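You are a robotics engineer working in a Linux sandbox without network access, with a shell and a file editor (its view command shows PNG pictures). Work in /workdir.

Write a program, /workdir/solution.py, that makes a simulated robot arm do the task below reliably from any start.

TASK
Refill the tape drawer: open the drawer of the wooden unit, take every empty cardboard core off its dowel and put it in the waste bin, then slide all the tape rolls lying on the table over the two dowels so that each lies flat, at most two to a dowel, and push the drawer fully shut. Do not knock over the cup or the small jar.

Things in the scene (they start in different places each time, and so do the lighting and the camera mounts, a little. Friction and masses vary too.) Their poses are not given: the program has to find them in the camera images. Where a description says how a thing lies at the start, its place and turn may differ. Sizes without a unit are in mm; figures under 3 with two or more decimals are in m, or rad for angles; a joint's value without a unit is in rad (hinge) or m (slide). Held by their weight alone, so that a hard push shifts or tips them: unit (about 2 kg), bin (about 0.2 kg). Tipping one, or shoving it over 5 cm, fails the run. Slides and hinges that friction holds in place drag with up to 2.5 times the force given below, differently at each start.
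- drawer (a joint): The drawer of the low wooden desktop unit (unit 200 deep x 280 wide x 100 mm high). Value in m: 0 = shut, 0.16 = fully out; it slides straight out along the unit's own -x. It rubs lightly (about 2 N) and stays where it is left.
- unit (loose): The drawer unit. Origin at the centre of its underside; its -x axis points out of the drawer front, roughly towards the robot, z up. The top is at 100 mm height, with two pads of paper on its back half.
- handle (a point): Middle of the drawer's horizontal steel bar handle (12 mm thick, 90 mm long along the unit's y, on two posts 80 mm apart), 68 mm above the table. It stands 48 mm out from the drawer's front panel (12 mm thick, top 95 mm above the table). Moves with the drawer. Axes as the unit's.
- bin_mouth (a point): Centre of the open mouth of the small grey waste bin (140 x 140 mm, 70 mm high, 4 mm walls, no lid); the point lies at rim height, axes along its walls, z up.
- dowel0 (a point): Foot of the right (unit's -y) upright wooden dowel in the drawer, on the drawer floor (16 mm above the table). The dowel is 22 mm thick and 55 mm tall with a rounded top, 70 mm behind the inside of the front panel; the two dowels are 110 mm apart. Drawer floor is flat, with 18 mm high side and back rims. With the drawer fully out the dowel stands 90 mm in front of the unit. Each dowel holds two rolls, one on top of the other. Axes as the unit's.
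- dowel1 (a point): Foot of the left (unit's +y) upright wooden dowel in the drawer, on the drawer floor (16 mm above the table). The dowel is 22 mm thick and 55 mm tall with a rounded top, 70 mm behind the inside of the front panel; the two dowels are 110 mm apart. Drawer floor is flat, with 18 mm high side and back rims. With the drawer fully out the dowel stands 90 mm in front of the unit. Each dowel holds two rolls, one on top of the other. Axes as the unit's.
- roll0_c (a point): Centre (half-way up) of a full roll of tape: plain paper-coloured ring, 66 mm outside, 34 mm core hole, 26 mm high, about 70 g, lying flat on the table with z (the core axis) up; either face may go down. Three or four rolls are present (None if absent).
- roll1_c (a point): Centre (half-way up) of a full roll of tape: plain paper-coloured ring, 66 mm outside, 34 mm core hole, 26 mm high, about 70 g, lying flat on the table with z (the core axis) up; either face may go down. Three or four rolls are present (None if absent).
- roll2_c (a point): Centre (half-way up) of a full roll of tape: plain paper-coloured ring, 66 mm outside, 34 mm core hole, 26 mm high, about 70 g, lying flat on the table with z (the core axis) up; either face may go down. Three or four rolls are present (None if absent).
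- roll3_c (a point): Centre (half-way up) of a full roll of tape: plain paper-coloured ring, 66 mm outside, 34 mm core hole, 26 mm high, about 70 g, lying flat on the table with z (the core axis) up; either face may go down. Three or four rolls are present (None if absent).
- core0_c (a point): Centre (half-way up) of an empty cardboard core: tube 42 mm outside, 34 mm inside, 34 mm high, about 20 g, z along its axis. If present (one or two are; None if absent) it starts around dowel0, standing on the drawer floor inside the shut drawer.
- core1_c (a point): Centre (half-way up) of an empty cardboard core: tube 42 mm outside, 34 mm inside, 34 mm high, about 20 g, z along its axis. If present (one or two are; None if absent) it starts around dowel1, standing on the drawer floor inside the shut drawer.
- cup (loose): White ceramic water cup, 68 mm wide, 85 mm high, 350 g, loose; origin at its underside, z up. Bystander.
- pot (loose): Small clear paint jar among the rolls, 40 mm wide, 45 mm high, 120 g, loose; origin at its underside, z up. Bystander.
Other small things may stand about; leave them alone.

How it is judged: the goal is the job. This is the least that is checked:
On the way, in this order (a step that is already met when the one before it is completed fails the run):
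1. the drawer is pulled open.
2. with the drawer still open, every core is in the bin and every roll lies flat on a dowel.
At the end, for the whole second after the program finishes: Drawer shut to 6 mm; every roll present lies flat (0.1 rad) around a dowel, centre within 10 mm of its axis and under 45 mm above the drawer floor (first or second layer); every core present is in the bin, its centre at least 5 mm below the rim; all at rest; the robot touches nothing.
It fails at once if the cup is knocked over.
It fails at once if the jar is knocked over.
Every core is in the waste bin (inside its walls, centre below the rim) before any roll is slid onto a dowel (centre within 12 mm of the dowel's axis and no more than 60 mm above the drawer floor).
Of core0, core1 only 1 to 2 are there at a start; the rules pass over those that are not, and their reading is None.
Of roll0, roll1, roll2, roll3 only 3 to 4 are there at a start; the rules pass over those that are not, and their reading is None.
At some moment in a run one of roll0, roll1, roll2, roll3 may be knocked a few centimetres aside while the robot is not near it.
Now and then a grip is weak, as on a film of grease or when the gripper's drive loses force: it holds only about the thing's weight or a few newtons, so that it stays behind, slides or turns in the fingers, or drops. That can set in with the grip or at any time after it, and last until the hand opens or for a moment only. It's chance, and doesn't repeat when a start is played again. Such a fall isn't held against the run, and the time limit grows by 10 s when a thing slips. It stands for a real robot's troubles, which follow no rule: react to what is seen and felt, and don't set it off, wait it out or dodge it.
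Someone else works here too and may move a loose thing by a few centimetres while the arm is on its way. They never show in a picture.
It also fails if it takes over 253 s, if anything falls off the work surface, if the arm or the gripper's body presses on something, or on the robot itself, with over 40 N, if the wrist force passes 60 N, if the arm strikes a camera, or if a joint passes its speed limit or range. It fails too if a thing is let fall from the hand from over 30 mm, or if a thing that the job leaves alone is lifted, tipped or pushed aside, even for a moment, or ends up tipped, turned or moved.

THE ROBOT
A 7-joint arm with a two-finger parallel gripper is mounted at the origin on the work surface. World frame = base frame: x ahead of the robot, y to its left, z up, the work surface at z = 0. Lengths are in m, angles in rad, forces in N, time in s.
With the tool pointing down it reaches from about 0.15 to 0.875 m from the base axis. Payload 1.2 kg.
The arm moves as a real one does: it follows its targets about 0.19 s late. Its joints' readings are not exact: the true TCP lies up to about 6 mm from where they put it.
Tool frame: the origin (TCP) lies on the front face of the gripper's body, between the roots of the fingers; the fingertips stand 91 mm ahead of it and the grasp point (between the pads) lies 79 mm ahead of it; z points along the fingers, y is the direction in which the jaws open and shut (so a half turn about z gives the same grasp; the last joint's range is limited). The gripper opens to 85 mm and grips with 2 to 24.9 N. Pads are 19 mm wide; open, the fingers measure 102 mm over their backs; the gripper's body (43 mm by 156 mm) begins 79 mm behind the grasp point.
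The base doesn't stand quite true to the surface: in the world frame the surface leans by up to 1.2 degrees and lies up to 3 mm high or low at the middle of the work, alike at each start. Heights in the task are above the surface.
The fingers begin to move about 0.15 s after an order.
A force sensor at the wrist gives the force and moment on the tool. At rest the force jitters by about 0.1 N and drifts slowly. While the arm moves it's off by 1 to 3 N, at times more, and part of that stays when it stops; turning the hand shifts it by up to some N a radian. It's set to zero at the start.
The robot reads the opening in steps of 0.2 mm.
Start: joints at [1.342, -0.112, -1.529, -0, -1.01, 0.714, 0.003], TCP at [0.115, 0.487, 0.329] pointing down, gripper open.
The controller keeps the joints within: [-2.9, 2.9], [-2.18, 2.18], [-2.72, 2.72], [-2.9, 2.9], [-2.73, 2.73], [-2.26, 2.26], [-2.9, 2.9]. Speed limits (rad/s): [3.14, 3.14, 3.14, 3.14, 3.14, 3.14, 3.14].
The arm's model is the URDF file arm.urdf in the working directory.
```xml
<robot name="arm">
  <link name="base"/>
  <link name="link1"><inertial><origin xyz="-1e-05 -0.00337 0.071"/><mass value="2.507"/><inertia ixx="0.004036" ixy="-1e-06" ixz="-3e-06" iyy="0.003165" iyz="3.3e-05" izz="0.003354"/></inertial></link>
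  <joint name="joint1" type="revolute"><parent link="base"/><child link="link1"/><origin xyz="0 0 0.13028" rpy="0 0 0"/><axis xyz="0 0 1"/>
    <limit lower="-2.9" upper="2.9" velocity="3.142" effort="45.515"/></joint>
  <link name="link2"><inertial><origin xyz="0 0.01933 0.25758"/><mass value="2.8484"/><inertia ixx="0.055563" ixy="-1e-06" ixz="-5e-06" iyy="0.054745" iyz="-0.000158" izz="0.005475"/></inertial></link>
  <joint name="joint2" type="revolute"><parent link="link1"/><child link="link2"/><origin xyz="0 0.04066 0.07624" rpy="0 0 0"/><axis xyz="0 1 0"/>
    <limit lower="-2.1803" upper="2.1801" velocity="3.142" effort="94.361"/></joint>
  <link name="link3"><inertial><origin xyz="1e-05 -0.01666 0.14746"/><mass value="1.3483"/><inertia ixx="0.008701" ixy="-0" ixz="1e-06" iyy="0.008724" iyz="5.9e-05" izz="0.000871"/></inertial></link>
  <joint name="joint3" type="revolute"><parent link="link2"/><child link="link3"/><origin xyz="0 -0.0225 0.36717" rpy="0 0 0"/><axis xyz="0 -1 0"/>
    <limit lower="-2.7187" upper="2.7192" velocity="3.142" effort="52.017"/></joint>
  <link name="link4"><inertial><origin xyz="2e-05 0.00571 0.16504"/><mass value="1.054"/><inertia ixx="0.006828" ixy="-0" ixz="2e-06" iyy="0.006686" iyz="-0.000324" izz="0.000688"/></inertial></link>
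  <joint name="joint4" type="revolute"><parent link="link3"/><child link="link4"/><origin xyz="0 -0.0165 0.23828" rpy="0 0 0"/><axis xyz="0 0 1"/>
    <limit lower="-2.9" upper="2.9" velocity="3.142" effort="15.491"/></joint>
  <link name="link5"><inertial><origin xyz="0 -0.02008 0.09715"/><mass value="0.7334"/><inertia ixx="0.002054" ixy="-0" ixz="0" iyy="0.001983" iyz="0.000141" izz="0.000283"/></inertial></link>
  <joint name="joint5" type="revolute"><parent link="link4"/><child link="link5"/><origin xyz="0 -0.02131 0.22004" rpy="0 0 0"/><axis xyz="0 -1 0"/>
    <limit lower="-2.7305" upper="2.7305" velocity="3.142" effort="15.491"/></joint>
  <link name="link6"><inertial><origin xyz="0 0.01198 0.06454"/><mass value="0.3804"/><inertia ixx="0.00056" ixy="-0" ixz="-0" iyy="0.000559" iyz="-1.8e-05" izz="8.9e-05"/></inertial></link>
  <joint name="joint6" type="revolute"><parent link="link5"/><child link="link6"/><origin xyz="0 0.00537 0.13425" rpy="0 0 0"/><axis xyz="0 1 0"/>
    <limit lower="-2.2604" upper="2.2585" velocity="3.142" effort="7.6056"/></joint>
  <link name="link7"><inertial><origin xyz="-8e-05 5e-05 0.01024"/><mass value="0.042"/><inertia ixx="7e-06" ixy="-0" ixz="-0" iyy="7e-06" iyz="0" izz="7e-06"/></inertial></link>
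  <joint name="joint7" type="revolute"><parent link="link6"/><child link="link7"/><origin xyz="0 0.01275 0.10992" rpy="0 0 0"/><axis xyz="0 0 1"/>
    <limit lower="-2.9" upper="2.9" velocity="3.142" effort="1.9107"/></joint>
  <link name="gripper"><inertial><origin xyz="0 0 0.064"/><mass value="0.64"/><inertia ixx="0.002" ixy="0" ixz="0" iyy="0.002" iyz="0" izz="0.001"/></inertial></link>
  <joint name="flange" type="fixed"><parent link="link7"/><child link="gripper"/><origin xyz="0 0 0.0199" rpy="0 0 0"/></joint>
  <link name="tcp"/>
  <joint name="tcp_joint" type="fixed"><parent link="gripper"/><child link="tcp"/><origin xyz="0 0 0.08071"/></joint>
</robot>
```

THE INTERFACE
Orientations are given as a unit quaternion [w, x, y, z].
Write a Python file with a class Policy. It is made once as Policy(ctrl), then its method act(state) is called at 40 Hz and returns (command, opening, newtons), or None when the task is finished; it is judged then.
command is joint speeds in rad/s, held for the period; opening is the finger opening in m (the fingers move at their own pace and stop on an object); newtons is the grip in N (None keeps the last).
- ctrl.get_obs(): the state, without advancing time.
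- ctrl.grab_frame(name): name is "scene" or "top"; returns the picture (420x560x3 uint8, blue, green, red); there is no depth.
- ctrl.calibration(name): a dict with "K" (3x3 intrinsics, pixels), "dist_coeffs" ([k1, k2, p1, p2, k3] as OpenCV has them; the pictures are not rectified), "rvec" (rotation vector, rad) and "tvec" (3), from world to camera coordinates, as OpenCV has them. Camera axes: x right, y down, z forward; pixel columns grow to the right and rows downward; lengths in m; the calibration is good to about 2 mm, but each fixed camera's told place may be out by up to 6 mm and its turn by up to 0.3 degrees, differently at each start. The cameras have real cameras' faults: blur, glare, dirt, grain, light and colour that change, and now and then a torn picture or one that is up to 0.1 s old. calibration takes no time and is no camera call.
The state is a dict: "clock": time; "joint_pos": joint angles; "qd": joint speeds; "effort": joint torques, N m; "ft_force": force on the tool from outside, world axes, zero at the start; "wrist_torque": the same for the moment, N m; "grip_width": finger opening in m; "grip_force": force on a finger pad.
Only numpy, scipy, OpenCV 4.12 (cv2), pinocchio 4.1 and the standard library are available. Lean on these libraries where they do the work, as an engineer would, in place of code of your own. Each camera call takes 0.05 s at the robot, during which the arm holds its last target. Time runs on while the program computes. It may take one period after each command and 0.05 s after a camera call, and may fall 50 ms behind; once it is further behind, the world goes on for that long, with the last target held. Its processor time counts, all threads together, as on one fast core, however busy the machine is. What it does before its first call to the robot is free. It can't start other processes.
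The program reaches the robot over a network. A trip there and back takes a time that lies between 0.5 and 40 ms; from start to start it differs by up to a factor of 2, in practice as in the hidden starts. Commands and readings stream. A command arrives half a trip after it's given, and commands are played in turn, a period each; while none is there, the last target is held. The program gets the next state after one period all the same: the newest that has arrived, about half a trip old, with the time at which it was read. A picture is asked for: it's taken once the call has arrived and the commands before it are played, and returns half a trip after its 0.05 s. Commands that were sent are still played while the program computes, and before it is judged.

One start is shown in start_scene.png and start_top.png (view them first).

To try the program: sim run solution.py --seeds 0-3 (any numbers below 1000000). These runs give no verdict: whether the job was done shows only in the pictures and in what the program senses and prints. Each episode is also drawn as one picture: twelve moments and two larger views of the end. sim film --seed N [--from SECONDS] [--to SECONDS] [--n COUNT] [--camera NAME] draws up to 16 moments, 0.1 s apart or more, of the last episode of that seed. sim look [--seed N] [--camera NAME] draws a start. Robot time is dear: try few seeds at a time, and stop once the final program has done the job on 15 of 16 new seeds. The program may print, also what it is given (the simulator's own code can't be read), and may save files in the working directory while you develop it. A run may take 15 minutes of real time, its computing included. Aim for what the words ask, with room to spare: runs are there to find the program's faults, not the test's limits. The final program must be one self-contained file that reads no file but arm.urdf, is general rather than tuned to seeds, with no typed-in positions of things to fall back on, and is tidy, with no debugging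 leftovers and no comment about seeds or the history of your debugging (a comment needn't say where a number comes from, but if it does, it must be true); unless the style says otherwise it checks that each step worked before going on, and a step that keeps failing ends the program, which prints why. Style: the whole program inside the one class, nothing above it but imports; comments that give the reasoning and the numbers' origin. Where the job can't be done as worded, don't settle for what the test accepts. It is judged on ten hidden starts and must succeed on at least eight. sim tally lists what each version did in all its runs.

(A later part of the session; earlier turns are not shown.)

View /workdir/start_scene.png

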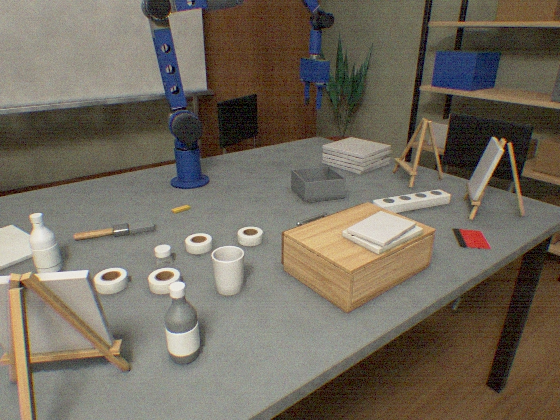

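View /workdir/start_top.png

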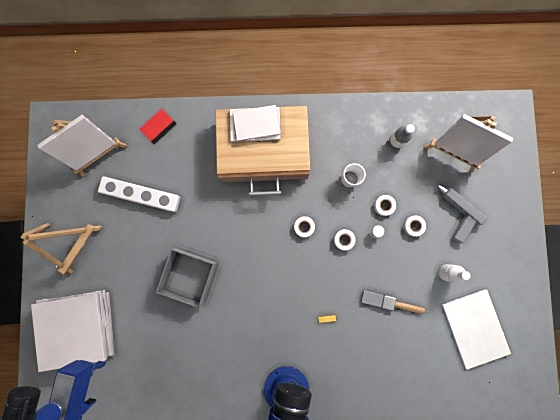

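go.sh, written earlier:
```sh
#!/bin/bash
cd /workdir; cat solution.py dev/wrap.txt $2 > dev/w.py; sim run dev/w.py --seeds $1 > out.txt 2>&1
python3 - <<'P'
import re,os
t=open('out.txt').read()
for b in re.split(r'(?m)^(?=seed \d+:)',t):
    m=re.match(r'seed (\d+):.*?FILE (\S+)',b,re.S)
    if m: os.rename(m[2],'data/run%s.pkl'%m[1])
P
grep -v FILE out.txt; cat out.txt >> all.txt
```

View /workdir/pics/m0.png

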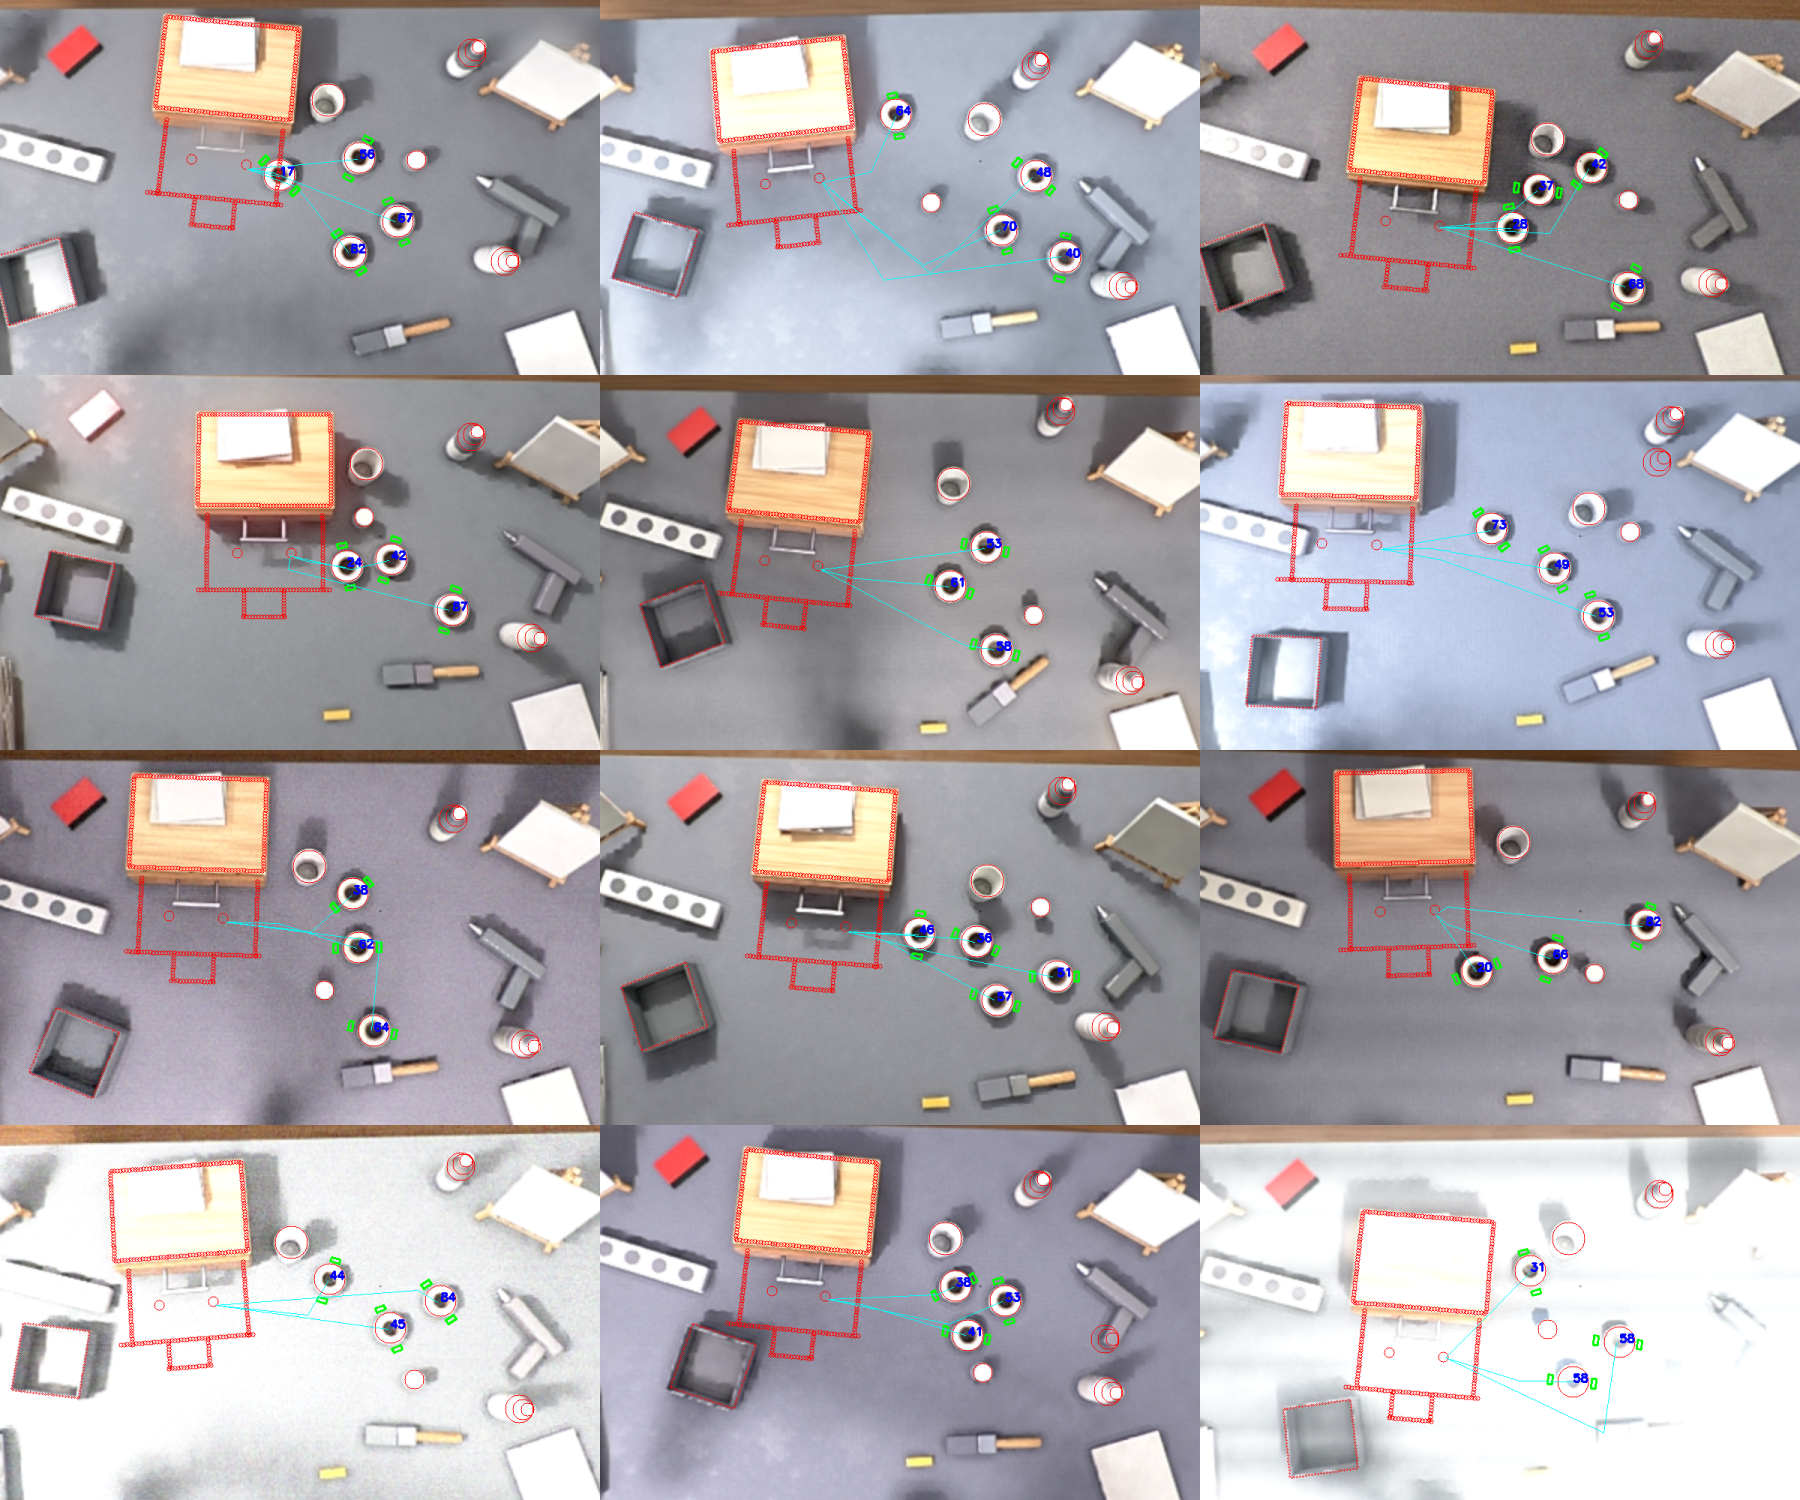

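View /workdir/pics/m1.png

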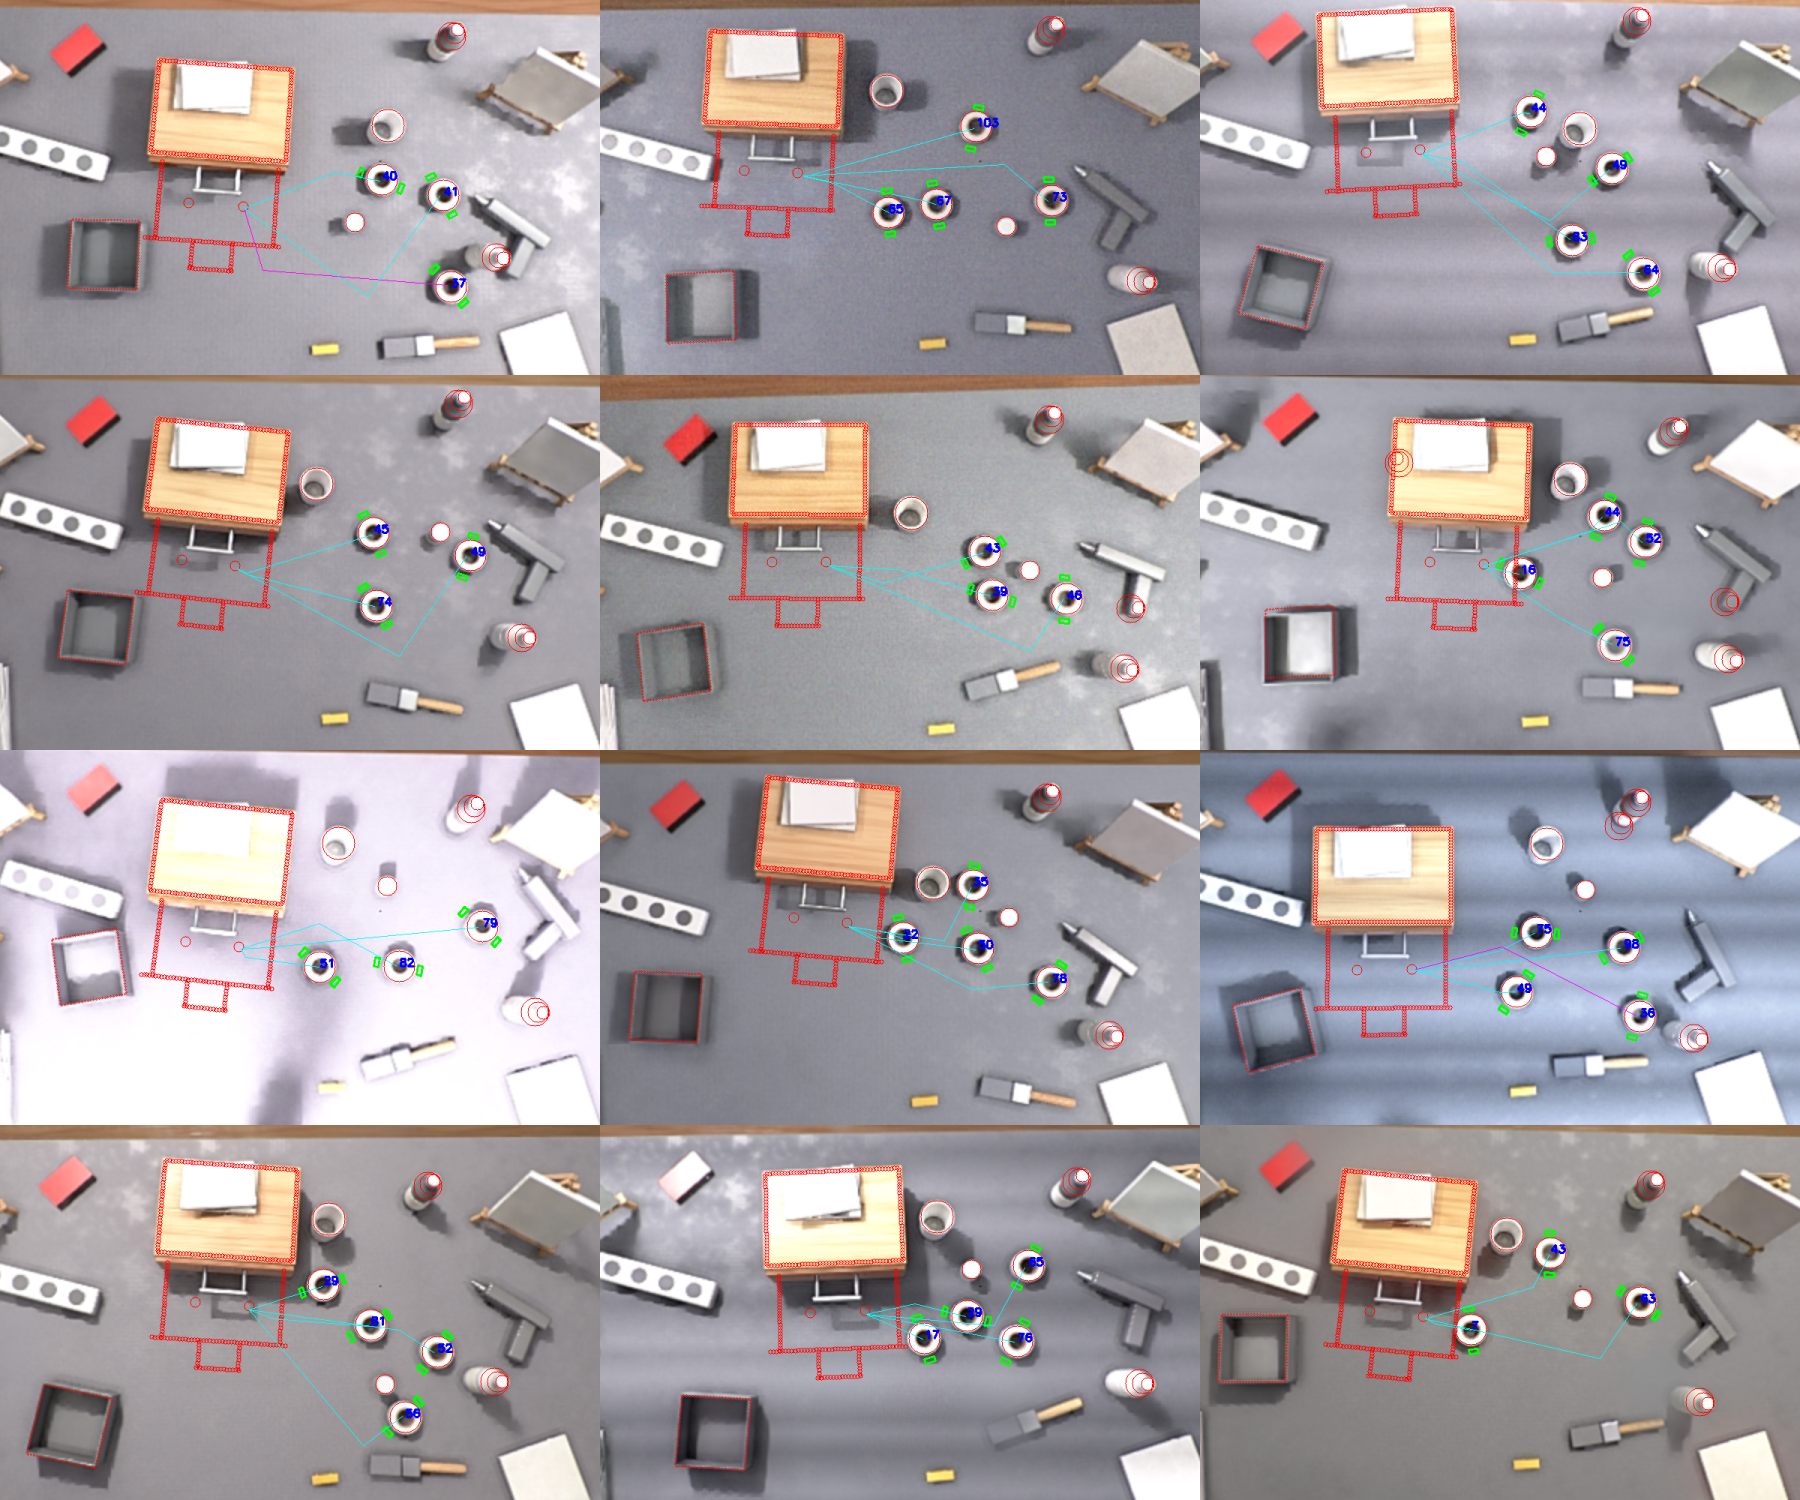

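```bash
cd /workdir; time dev/go.sh 4-5
```

```text
seed 4: stopped at 253.01 s: out of time (253.01 s, 0.67 s of it while the program computed)
  peaks (forces smoothed over 0.04 s; joint_speed as a share of its limit): {'wrist_N': 1.07, 'joint_speed': 0.27}
  printed:
    [  1.3 s] 3 rolls on the table
seed 5: stopped at 253.01 s: out of time (253.01 s, 0.68 s of it while the program computed)
  peaks (forces smoothed over 0.04 s; joint_speed as a share of its limit): {'wrist_N': 1.51, 'joint_speed': 0.26}; upsets: ['roll2 knocked at 52.2 s']
  printed:
    [  1.3 s] 3 rolls on the table
seed 4 drawn, picture: /workdir/pics/film_29_4.png
seed 5 drawn, picture: /workdir/pics/film_29_5.png
2 run

real	6m41.889s
user	0m0.107s
sys	0m0.015s
```

View /workdir/pics/film_29_5.png

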